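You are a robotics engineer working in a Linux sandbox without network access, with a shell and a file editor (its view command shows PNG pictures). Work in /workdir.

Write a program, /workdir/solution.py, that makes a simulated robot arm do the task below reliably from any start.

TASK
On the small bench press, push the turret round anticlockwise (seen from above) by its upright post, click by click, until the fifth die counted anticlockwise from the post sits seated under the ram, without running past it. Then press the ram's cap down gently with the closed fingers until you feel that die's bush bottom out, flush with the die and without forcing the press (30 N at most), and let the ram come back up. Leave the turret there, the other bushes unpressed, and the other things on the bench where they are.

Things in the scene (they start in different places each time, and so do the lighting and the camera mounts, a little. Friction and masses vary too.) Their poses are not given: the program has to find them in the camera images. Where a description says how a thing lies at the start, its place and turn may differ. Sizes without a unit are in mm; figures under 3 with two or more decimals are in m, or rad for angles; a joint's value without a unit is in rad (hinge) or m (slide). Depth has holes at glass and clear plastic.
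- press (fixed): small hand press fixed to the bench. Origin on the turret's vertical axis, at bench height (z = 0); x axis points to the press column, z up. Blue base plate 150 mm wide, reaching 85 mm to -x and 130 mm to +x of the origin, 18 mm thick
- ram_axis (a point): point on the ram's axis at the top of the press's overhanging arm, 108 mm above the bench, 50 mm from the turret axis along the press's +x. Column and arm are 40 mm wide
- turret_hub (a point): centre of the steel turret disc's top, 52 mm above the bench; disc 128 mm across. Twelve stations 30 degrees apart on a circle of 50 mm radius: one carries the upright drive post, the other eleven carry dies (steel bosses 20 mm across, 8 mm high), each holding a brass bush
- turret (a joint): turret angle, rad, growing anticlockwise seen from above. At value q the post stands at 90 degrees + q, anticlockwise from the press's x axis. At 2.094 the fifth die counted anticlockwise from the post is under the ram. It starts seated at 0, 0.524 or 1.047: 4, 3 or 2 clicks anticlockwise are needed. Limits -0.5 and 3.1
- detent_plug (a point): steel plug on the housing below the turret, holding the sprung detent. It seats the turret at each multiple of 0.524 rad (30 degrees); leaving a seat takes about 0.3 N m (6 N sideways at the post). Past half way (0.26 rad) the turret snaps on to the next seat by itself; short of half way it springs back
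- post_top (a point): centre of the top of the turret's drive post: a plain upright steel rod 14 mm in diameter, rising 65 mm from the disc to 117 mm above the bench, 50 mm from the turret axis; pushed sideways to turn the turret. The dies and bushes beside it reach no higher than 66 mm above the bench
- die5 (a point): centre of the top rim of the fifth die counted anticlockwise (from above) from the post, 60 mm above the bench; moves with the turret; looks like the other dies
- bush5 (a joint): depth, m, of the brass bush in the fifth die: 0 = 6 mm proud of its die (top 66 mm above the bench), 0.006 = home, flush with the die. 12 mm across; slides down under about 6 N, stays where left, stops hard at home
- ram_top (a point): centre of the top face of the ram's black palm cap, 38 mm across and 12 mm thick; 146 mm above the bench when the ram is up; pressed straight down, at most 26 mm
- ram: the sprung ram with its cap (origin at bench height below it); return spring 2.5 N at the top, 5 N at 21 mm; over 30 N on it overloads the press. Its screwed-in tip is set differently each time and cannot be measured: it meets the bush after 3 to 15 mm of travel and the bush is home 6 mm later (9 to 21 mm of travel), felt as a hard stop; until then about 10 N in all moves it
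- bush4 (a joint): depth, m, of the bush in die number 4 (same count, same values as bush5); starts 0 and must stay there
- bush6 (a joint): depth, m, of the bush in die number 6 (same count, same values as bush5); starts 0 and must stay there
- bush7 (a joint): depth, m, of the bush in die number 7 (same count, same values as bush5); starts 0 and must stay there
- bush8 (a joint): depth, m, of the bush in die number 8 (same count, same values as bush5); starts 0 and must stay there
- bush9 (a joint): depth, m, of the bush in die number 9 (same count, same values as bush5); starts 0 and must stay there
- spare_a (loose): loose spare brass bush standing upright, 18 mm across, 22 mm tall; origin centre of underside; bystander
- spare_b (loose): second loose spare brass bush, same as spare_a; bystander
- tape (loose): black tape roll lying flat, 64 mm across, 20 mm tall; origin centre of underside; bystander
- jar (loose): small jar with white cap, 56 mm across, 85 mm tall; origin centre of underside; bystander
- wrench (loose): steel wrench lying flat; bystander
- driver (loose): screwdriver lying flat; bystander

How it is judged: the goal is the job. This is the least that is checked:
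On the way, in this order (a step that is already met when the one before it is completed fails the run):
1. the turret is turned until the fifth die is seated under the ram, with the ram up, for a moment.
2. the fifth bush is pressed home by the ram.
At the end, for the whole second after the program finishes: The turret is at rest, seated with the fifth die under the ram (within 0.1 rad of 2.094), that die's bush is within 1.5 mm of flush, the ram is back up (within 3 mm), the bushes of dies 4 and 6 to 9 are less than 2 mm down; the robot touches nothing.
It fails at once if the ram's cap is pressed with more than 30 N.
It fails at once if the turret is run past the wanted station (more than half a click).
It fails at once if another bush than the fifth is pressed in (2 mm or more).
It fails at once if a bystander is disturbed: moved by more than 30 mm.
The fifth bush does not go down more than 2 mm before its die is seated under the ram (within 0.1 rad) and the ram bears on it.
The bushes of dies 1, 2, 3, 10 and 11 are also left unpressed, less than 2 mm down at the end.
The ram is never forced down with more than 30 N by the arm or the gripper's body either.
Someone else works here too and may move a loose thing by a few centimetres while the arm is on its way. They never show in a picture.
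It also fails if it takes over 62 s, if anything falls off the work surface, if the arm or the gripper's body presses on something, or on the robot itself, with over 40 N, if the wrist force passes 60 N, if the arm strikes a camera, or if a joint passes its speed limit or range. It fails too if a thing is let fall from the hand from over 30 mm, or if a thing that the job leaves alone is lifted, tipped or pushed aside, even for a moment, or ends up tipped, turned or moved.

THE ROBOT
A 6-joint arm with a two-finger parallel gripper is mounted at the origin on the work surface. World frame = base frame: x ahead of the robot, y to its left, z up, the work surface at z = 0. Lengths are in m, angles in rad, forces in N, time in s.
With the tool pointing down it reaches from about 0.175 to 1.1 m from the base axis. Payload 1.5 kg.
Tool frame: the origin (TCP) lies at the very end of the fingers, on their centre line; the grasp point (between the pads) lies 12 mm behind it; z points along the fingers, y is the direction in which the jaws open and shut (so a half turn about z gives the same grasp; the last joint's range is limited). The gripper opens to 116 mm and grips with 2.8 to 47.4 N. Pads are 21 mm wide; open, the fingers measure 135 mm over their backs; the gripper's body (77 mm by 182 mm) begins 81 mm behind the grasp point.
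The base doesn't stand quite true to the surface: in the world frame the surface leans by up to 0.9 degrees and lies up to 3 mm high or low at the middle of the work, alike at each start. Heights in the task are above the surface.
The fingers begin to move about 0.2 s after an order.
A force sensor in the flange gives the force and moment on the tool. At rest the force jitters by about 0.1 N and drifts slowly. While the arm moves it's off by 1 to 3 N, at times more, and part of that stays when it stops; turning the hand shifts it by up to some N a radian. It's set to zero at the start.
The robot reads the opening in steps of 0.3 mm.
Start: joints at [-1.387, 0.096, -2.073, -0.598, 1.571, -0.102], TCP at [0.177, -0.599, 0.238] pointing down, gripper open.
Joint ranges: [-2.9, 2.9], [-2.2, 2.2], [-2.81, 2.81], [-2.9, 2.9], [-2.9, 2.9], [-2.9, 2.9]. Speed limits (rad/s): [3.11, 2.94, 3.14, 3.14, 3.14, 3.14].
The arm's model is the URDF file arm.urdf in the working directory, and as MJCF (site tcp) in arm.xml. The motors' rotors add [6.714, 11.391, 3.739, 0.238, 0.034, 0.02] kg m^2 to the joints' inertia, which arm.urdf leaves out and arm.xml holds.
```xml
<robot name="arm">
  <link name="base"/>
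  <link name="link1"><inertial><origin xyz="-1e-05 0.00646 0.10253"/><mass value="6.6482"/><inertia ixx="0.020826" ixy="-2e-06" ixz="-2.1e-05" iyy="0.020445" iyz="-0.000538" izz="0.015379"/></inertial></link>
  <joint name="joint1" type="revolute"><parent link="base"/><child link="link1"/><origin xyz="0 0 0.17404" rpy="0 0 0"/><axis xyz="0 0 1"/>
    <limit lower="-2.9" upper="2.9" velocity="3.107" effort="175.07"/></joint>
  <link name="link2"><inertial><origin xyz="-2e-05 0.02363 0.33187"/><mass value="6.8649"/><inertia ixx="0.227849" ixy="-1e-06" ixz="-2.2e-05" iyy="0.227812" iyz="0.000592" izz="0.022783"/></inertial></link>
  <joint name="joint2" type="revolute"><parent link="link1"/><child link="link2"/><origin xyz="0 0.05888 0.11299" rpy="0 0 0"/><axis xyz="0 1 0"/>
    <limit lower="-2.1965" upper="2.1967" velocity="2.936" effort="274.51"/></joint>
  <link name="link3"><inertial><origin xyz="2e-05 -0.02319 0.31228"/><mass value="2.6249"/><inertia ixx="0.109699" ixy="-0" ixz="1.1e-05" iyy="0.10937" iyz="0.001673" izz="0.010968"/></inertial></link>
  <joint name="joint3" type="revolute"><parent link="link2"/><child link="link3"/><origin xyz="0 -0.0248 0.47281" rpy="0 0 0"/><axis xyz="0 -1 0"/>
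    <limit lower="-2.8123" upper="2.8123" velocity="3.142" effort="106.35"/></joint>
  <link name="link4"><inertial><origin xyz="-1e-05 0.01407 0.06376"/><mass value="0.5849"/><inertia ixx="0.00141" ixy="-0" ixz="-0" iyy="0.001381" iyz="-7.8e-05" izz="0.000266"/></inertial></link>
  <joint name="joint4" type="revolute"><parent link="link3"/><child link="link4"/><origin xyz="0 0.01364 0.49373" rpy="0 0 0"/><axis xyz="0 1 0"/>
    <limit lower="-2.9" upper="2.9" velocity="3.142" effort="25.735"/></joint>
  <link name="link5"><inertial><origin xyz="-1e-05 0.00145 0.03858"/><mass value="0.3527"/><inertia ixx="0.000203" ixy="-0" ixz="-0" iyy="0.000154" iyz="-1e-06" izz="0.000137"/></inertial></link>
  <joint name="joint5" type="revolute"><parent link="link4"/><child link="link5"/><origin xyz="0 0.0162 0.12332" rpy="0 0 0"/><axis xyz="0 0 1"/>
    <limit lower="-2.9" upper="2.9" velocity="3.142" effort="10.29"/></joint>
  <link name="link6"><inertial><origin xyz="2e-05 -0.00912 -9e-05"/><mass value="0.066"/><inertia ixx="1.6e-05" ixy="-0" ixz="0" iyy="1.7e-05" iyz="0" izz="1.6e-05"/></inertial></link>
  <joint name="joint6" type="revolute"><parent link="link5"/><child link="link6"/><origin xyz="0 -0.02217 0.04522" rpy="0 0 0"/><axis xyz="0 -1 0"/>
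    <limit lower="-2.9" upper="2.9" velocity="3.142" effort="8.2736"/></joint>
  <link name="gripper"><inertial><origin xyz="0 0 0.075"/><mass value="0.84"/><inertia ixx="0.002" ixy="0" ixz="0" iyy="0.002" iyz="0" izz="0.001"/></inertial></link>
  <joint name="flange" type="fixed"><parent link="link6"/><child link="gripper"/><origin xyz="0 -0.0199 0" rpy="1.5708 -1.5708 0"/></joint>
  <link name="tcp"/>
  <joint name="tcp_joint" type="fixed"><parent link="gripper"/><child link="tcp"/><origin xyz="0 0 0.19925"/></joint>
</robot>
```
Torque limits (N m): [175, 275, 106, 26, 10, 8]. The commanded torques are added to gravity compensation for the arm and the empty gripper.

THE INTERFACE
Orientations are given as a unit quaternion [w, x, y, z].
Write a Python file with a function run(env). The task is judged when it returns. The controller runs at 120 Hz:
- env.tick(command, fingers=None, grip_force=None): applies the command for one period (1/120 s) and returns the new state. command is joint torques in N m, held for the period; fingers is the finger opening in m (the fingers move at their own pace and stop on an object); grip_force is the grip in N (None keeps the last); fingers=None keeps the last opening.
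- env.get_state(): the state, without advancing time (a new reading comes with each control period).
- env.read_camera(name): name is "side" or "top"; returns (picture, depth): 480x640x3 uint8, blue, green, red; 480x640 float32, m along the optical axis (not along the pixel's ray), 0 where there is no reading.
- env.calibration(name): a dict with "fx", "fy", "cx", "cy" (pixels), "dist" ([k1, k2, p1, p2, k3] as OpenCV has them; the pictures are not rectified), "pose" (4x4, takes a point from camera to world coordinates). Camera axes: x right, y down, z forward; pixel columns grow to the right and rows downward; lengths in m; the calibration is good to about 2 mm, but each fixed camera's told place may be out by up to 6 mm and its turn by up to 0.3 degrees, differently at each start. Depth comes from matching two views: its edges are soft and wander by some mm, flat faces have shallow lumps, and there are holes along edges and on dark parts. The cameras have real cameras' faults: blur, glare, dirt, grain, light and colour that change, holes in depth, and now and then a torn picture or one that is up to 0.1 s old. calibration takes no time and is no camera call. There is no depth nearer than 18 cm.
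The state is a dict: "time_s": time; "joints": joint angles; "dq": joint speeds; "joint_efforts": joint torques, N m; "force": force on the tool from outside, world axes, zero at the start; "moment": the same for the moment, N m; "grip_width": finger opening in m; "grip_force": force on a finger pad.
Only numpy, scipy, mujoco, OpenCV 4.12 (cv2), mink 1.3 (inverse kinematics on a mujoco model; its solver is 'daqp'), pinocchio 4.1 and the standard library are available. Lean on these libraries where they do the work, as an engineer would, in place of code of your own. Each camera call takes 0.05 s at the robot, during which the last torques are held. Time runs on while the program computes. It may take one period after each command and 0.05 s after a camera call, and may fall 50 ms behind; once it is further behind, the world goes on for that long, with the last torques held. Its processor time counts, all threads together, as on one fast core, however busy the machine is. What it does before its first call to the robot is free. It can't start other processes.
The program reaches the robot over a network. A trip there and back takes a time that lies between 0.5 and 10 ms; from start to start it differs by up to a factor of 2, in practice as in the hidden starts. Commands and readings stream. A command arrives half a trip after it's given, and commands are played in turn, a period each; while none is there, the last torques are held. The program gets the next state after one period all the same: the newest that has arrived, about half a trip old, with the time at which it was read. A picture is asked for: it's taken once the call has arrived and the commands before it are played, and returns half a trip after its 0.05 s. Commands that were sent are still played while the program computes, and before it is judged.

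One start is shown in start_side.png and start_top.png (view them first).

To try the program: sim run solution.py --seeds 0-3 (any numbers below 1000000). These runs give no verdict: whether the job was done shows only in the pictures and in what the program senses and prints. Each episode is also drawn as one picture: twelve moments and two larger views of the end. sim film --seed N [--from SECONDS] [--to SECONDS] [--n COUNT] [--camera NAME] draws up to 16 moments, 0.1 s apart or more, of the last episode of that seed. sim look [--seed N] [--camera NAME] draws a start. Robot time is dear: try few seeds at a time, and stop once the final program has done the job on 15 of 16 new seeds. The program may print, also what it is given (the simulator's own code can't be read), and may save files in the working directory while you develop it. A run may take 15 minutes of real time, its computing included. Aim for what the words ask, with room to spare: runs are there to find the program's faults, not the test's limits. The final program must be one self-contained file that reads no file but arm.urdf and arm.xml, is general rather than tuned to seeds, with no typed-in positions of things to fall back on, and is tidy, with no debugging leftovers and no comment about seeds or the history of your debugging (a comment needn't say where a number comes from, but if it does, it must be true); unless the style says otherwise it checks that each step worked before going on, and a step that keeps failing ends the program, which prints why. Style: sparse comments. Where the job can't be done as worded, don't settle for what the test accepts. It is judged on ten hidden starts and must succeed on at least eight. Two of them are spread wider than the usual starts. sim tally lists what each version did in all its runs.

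```bash
cd /workdir; ls -la; cat arm.xml; sim --help; nproc
```

View /workdir/start_side.png

View /workdir/start_top.png

```text
total 880
drwxr-xr-x  3 agent agent   4096 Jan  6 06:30 .
drwxr-xr-x 23 root  root    4096 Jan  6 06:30 ..
-rw-r--r--  1 agent agent   3054 Jan  1  1970 arm.urdf
-rw-r--r--  1 agent agent   2090 Jan  1  1970 arm.xml
drwxr-xr-x  2 agent agent   4096 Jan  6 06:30 pics
-rw-r--r--  1 agent agent 509310 Jan  1  1970 start_side.png
-rw-r--r--  1 agent agent 365832 Jan  1  1970 start_top.png
<mujoco model="arm">
  <compiler angle="radian" eulerseq="XYZ"/>
  <worldbody>
    <body name="link1" pos="0 0 0.17404" euler="0 0 0">
      <joint name="joint1" axis="0 0 1" range="-2.9 2.9" armature="6.71"/>
      <inertial pos="-1e-05 0.00646 0.10253" mass="6.6482" fullinertia="0.020826 0.020445 0.015379 -2e-06 -2.1e-05 -0.000538"/>
      <body name="link2" pos="0 0.05888 0.11299" euler="0 0 0">
        <joint name="joint2" axis="0 1 0" range="-2.1965 2.1967" armature="11.4"/>
        <inertial pos="-2e-05 0.02363 0.33187" mass="6.8649" fullinertia="0.227849 0.227812 0.022783 -1e-06 -2.2e-05 0.000592"/>
        <body name="link3" pos="0 -0.0248 0.47281" euler="0 0 0">
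          <joint name="joint3" axis="0 -1 0" range="-2.8123 2.8123" armature="3.74"/>
          <inertial pos="2e-05 -0.02319 0.31228" mass="2.6249" fullinertia="0.109699 0.10937 0.010968 -0 1.1e-05 0.001673"/>
          <body name="link4" pos="0 0.01364 0.49373" euler="0 0 0">
            <joint name="joint4" axis="0 1 0" range="-2.9 2.9" armature="0.238"/>
            <inertial pos="-1e-05 0.01407 0.06376" mass="0.5849" fullinertia="0.00141 0.001381 0.000266 -0 -0 -7.8e-05"/>
            <body name="link5" pos="0 0.0162 0.12332" euler="0 0 0">
              <joint name="joint5" axis="0 0 1" range="-2.9 2.9" armature="0.034"/>
              <inertial pos="-1e-05 0.00145 0.03858" mass="0.3527" fullinertia="0.000203 0.000154 0.000137 -0 -0 -1e-06"/>
              <body name="link6" pos="0 -0.02217 0.04522" euler="0 0 0">
                <joint name="joint6" axis="0 -1 0" range="-2.9 2.9" armature="0.0198"/>
                <inertial pos="2e-05 -0.00912 -9e-05" mass="0.066" fullinertia="1.6e-05 1.7e-05 1.6e-05 -0 0 0"/>
                <body name="gripper" pos="0 -0.0199 0" euler="1.5708 -1.5708 0">
                  <inertial pos="0 0 0.075" mass="0.84" diaginertia="0.002 0.002 0.001"/>
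                  <site name="tcp" pos="0 0 0.19925"/>
                </body>
              </body>
            </body>
          </body>
        </body>
      </body>
    </body>
  </worldbody>
</mujoco>usage: sim [-h] {run,look,film,tally} ...

positional arguments:
  {run,look,film,tally}

options:
  -h, --help            show this help message and exit
4
```

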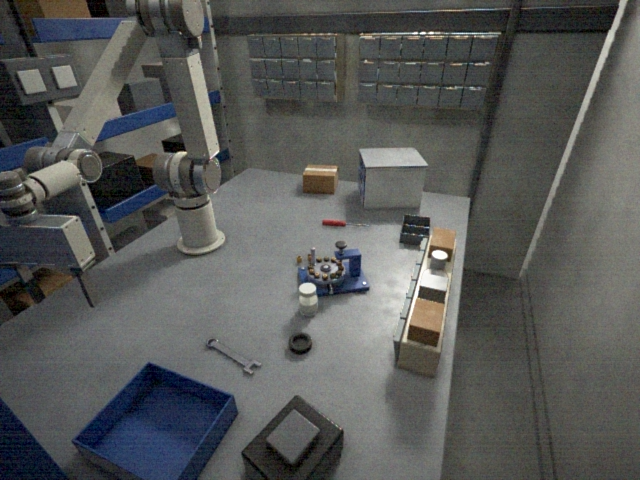

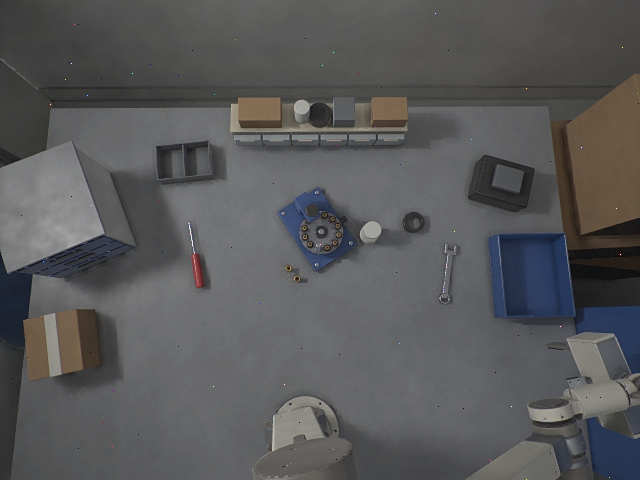

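```bash
cd /workdir; for c in run look film tally; do sim $c --help; done; ls pics
mkdir -p data
cat > grab.py <<'E'
import numpy as np, pickle, time, os
def run(env):
    out={'cal':{n:env.calibration(n) for n in('side','top')},'side':[],'top':[]}
    s=env.get_state(); print(s); q0=np.array(s['joints'])
    kp=np.array([800,1200,600,60,20,10.]);kd=np.array([100,150,60,5,1,.5])
    for i in range(8):
        for n in('side','top'):
            out[n].append(env.read_camera(n))
            for k in range(3):
                s=env.get_state()
                s=env.tick(np.zeros(6))
    print(s); print(out['cal'])
    pickle.dump(out,open('data/g%d.pkl'%len(os.listdir('data')),'wb'))
E
sim run grab.py --seeds 0; ls data pics
```

```text
usage: sim run [-h] [--seeds SEEDS] [--film] program

positional arguments:
  program

options:
  -h, --help     show this help message and exit
  --seeds SEEDS
  --film
usage: sim look [-h] [--seed SEED] [--camera CAMERA]

options:
  -h, --help       show this help message and exit
  --seed SEED
  --camera CAMERA
usage: sim film [-h] [--seed SEED] [--from START] [--to STOP] [--n N]
                [--camera CAMERA]

options:
  -h, --help       show this help message and exit
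  --seed SEED
  --from START
  --to STOP
  --n N
  --camera CAMERA
usage: sim tally [-h] [program]

positional arguments:
  program

options:
  -h, --help  show this help message and exit
seed 0: ran (2.68 s)
  peaks (forces smoothed over 0.04 s; joint_speed as a share of its limit): {'wrist_N': 0.05, 'joint_speed': 0.0}
  printed:
    {'time_s': 0.0, 'joints': array([-1.38650732,  0.09602422, -2.07381795, -0.59746694,  1.57079891,
           -0.10250774]), 'dq': array([ 0.00165007, -0.00095397, -0.00333211, -0.00137944, -0.00274526,
           -0.00010663]), 'joint_efforts': array([ 1.84230972e-01, -2.09020783e+01,  1.62299224e+01, -2.36815613e+00,
           -3.33287911e-04,  4.85040740e-03]), 'force': array([0., 0., 0.]), 'moment': array([-7.04902664e-05, -9.91820568e-04,  5.99962576e-04]), 'grip_force': 0.0, 'grip_width': 0.115988}
    {'time_s': 1.375, 'joints': array([-1.38650527,  0.0960296 , -2.07382323, -0.59746592,  1.57079645,
           -0.10250034]), 'dq': array([-0.00058963,  0.00070286, -0.00117163, -0.00116418,  0.00199084,
            0.00270679]), 'joint_efforts': array([ 1.76409783e-01, -2.10091439e+01,  1.63408063e+01, -2.39931221e+00,
            7.83846645e-03,  4.34332491e-03]), 'force': array([ 0.22431651, -0.12861108,  0.06731965]), 'moment': array([0.01659635, 0.00313085, 0.00299651]), 'grip_force': 0.0, 'grip_width': 0.115988}
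    {'side': {'fx': 349.21333333333337, 'fy': 349.21333333333337, 'cx': 317.3733333333333, 'cy': 245.17999999999998, 'dist': array([0., 0., 0., 0., 0.]), 'pose': array([[ 0.9284358 ,  0.20406137, -0.31042861,  0.87764113],
           [ 0.37148143, -0.5034128 ,  0.78011351, -0.92075711],
           [ 0.0029173 , -0.83960378, -0.54319148,  0.72736892],
           [ 0.        ,  0.        ,  0.        ,  1.        ]])}, 'top': {'fx': 415.0733333333333, 'fy': 415.0733333333333, 'cx': 319.5, 'cy': 239.5, 'dist': array([-0.,  0.,  0.,  0.,  0.]), 'pose': array([[-0.00727639, -0.98217325,  0.18783707,  0.3093677 ],
           [-0.99986809,  0.00441844, -0.01562928, -0.01873544],
           [ 0.01452071, -0.18792601, -0.98207584,  1.23032126],
           [ 0.        ,  0.        ,  0.        ,  1.        ]])}}
seed 0 drawn, picture: /workdir/pics/film_1_0.png
1 run
data:
g0.pkl

pics:
film_1_0.png
```

```bash
cd /workdir; cat > v.py <<'E'
import numpy as np,pickle,cv2,sys
d=pickle.load(open(sys.argv[1],'rb'))
rows=[]
for n,(u,v) in(('top',(317,228)),('side',(330,268))):
    ims=np.array([a[0] for a in d[n]]);ds=np.array([a[1] for a in d[n]])
    sl=np.s_[v-50:v+50,u-50:u+50]
    m=np.median(ims,0).astype(np.uint8)
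    dd=np.where(ds>0,ds,np.nan);D=np.nanmedian(dd,0)
    c=d['cal'][n];vv,uu=np.mgrid[:480,:640]
    def z(D):
        P=np.stack([(uu-c['cx'])/c['fx']*D,(vv-c['cy'])/c['fy']*D,D],-1)@c['pose'][:3,:3].T+c['pose'][:3,3]
        Z=P[...,2];o=cv2.applyColorMap(np.nan_to_num(np.clip((Z+.01)/.17,0,1)*255).astype(np.uint8),cv2.COLORMAP_TURBO);o[np.isnan(Z)]=0;return o
    rows.append(np.hstack([cv2.resize(x[sl],None,fx=6,fy=6,interpolation=i) for x,i in((m,cv2.INTER_CUBIC),(z(dd[0]),0),(z(D),0))]))
cv2.imwrite('o.png',np.vstack(rows))
E
python3 v.py data/g0.pkl
```

View /workdir/o.png

View /workdir/pics/film_1_0.png

```text
/workdir/v.py:8: RuntimeWarning: All-NaN slice encountered
  dd=np.where(ds>0,ds,np.nan);D=np.nanmedian(dd,0)
```

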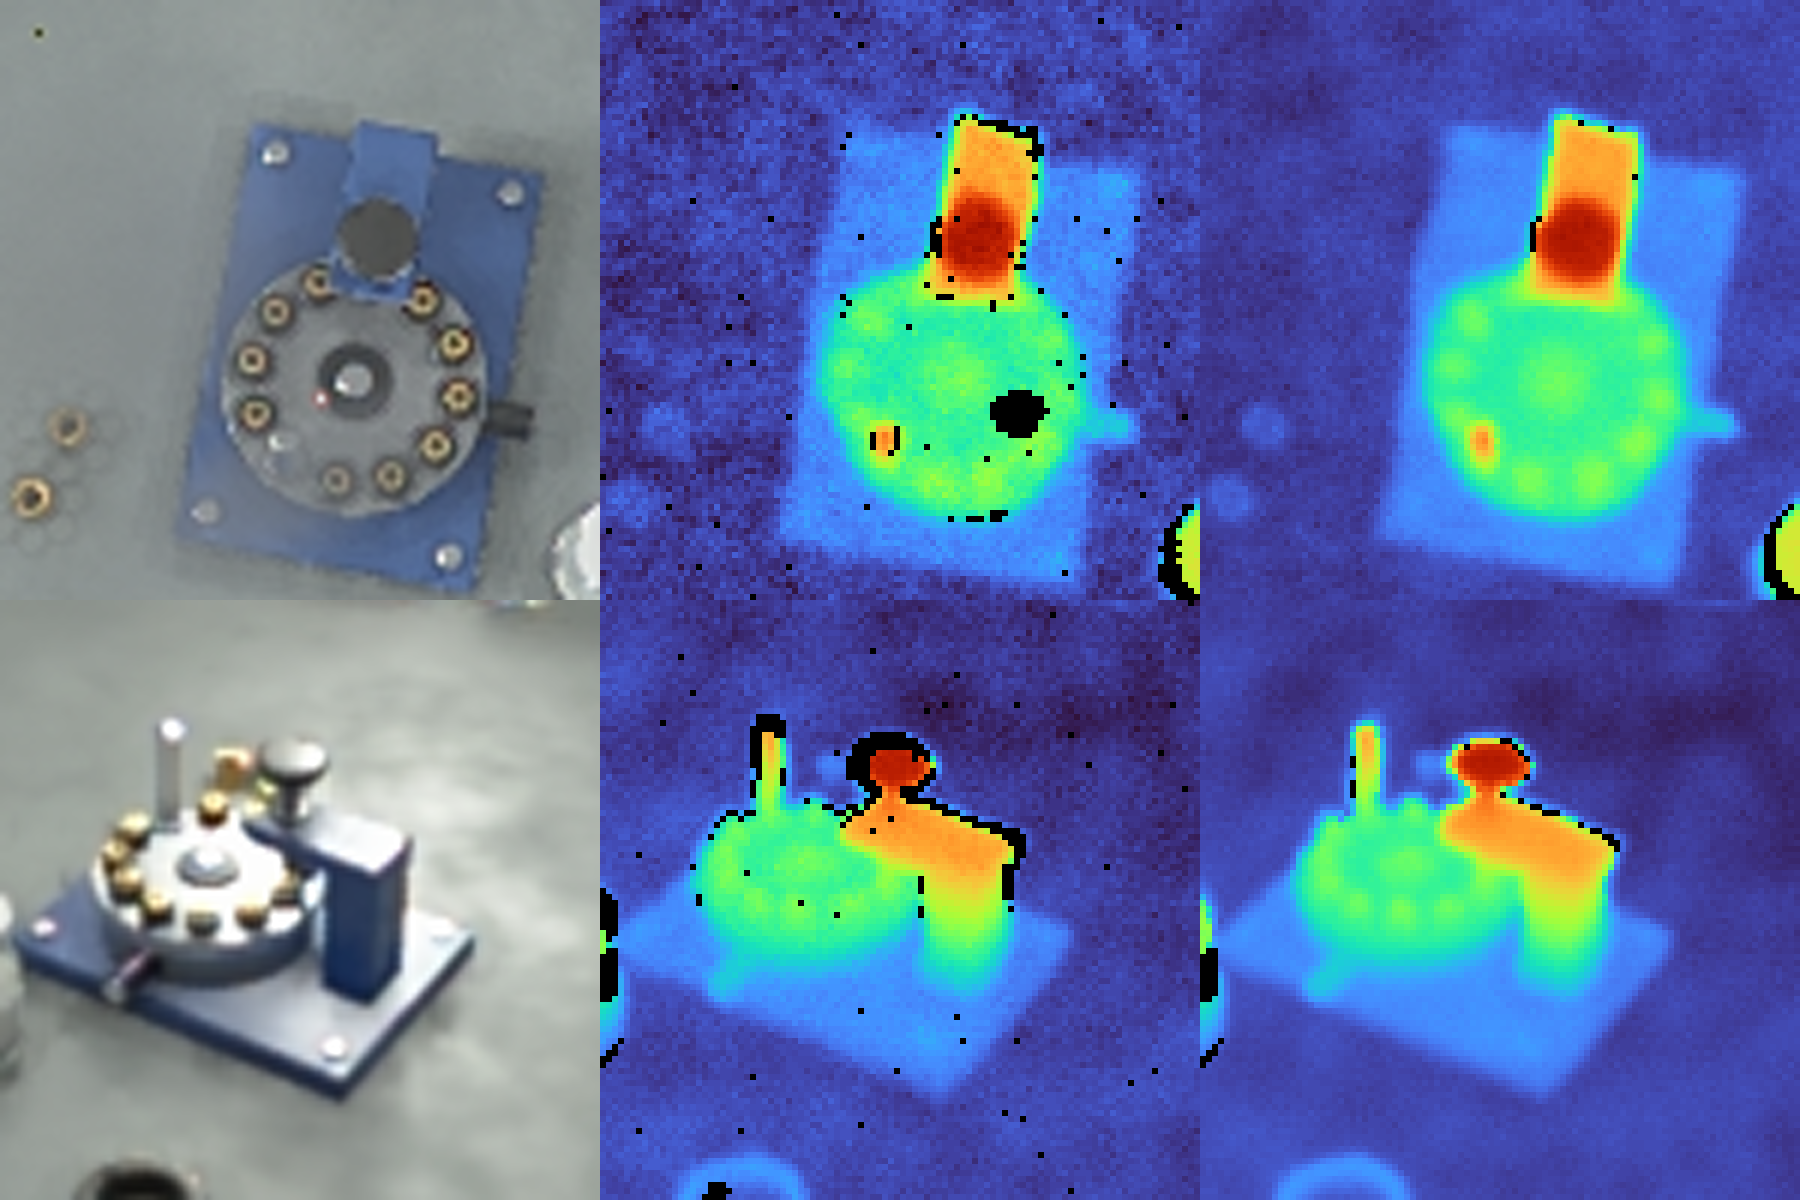

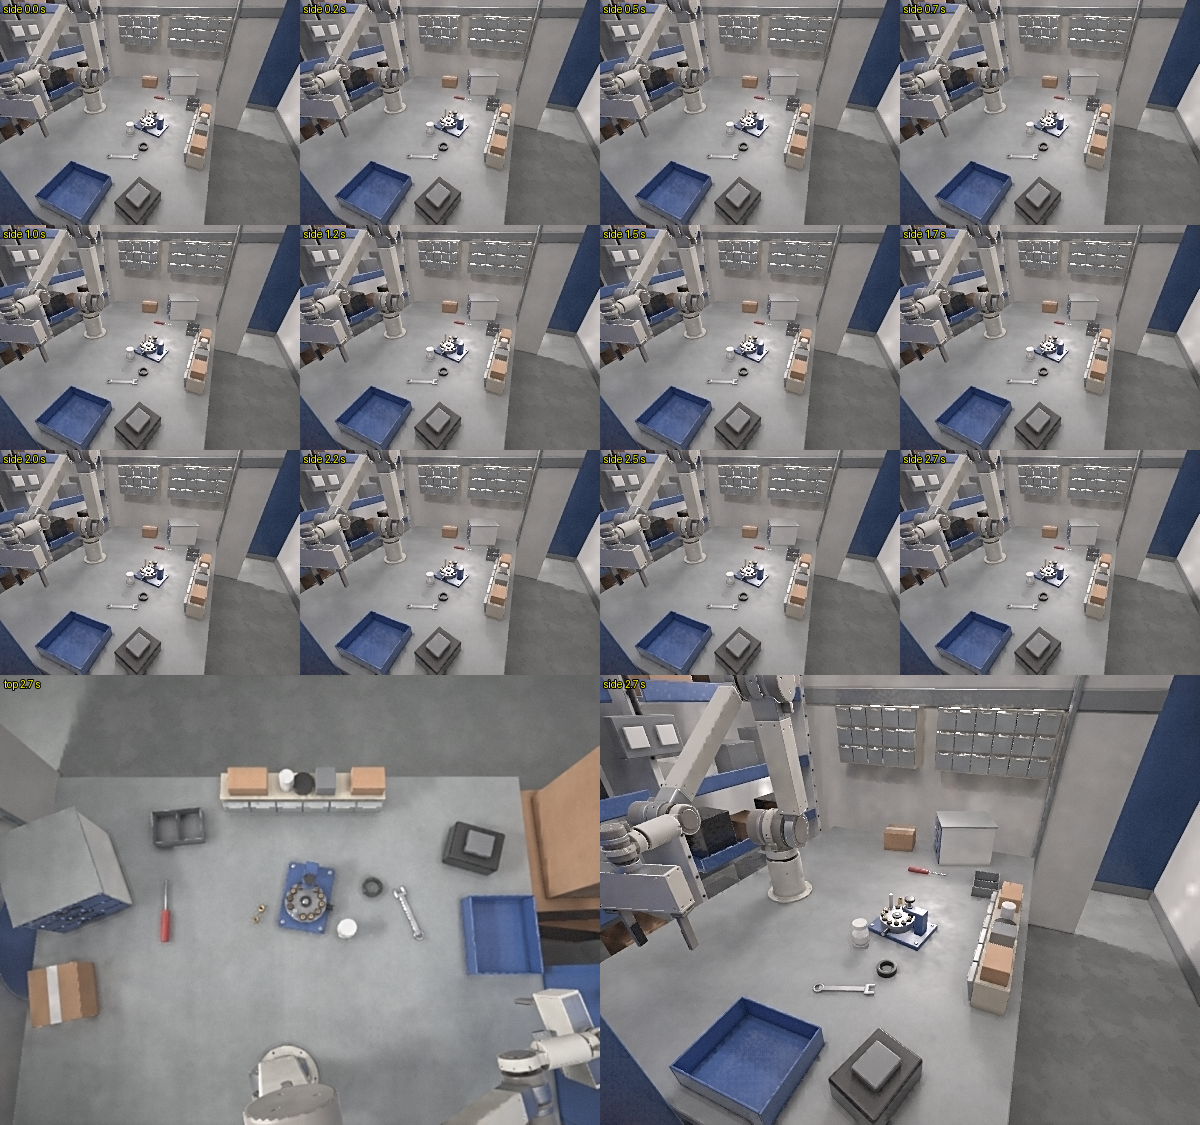

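```bash
cd /workdir; for s in 1 2 3 4 5 6; do sim look --seed $s --camera top; done; sim look --seed 1 --camera x; ls pics
cat > p.py <<'E'
import numpy as np,pickle,cv2,sys,warnings
warnings.simplefilter('ignore')
d=pickle.load(open('data/g0.pkl','rb'))
out=[]
for n in('top','side'):
    ds=np.array([a[1] for a in d[n]]);D=np.nanmedian(np.where(ds>0,ds,np.nan),0)
    c=d['cal'][n];vv,uu=np.mgrid[:480,:640]
    P=(np.stack([(uu-c['cx'])/c['fx']*D,(vv-c['cy'])/c['fy']*D,D],-1)@c['pose'][:3,:3].T+c['pose'][:3,3]).reshape(-1,3)
    P=P[np.isfinite(P[:,0])];P=P[np.hypot(P[:,0]-.52,P[:,1])<.3]
    w=np.zeros(3);A=np.c_[P[:,:2]-[.52,0],np.ones(len(P))]
    for t in(.03,.012,.006,.004):
        m=abs(P[:,2]-A@w)<t;w=np.linalg.lstsq(A[m],P[m,2],rcond=None)[0]
    h=P[:,2]-A@w;print(n,w,h[m].std())
    near=np.hypot(P[:,0]-.55,P[:,1])<.16
    cap=P[near&(h>.138)];print('cap',cap.mean(0),np.percentile(h[near&(h>.138)],[50,90]))
    disc=P[near&(h>.045)&(h<.068)&(np.hypot(P[:,0]-.52,P[:,1])<.1)];print('disc',disc.mean(0))
    if n=='top': o=disc.mean(0)[:2];arm=P[near&(h>.1)&(P[:,0]>cap[:,0].mean())].mean(0)[:2];e=arm-cap.mean(0)[:2];e/=np.linalg.norm(e)
    o=cap.mean(0)[:2]-.05*e
    L=np.c_[(P[:,:2]-o)@e,(P[:,:2]-o)@[-e[1],e[0]],h]
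    ims=[]
    for a,b in((0,1),(0,2),(1,2)):
        im=np.full((600,600,3),255,np.uint8)
        for k in range(0,600,20):
            col=(150,)*3 if k%100==0 else (230,)*3
            im[k]=col;im[:,k]=col
        for p in L[(h>.008)&(abs(L[:,:2]).max(1)<.15)]:
            cv2.circle(im,(int(300+p[a]*2000),int((300 if b==1 else 500)-p[b]*2000)),1,cv2.applyColorMap(np.uint8([[min(255,p[2]*1600)]]),cv2.COLORMAP_TURBO)[0,0].tolist(),-1)
        ims.append(im)
    out.append(np.hstack(ims))
cv2.imwrite('o.png',np.vstack(out))
E
python3 p.py
```

View /workdir/o.png

```text
picture: /workdir/pics/look_1.png
picture: /workdir/pics/look_2.png
picture: /workdir/pics/look_3.png
picture: /workdir/pics/look_4.png
picture: /workdir/pics/look_5.png
picture: /workdir/pics/look_6.png
film_1_0.png
look_1.png
look_2.png
look_3.png
look_4.png
look_5.png
look_6.png
top [-0.00157313 -0.01100274  0.00115854] 0.0016079442274679382
cap [ 0.57675779 -0.06334935  0.14614784] [0.14462456 0.1473541 ]
disc [ 0.52167136 -0.0492654   0.05727264]
side [-0.00663598 -0.01394801  0.00115303] 0.0015355207532260385
cap [ 0.57456756 -0.07016544  0.14553585] [0.1445075  0.14628617]
disc [ 0.52075909 -0.05242657  0.05813418]
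refused: cameras: side, top
```

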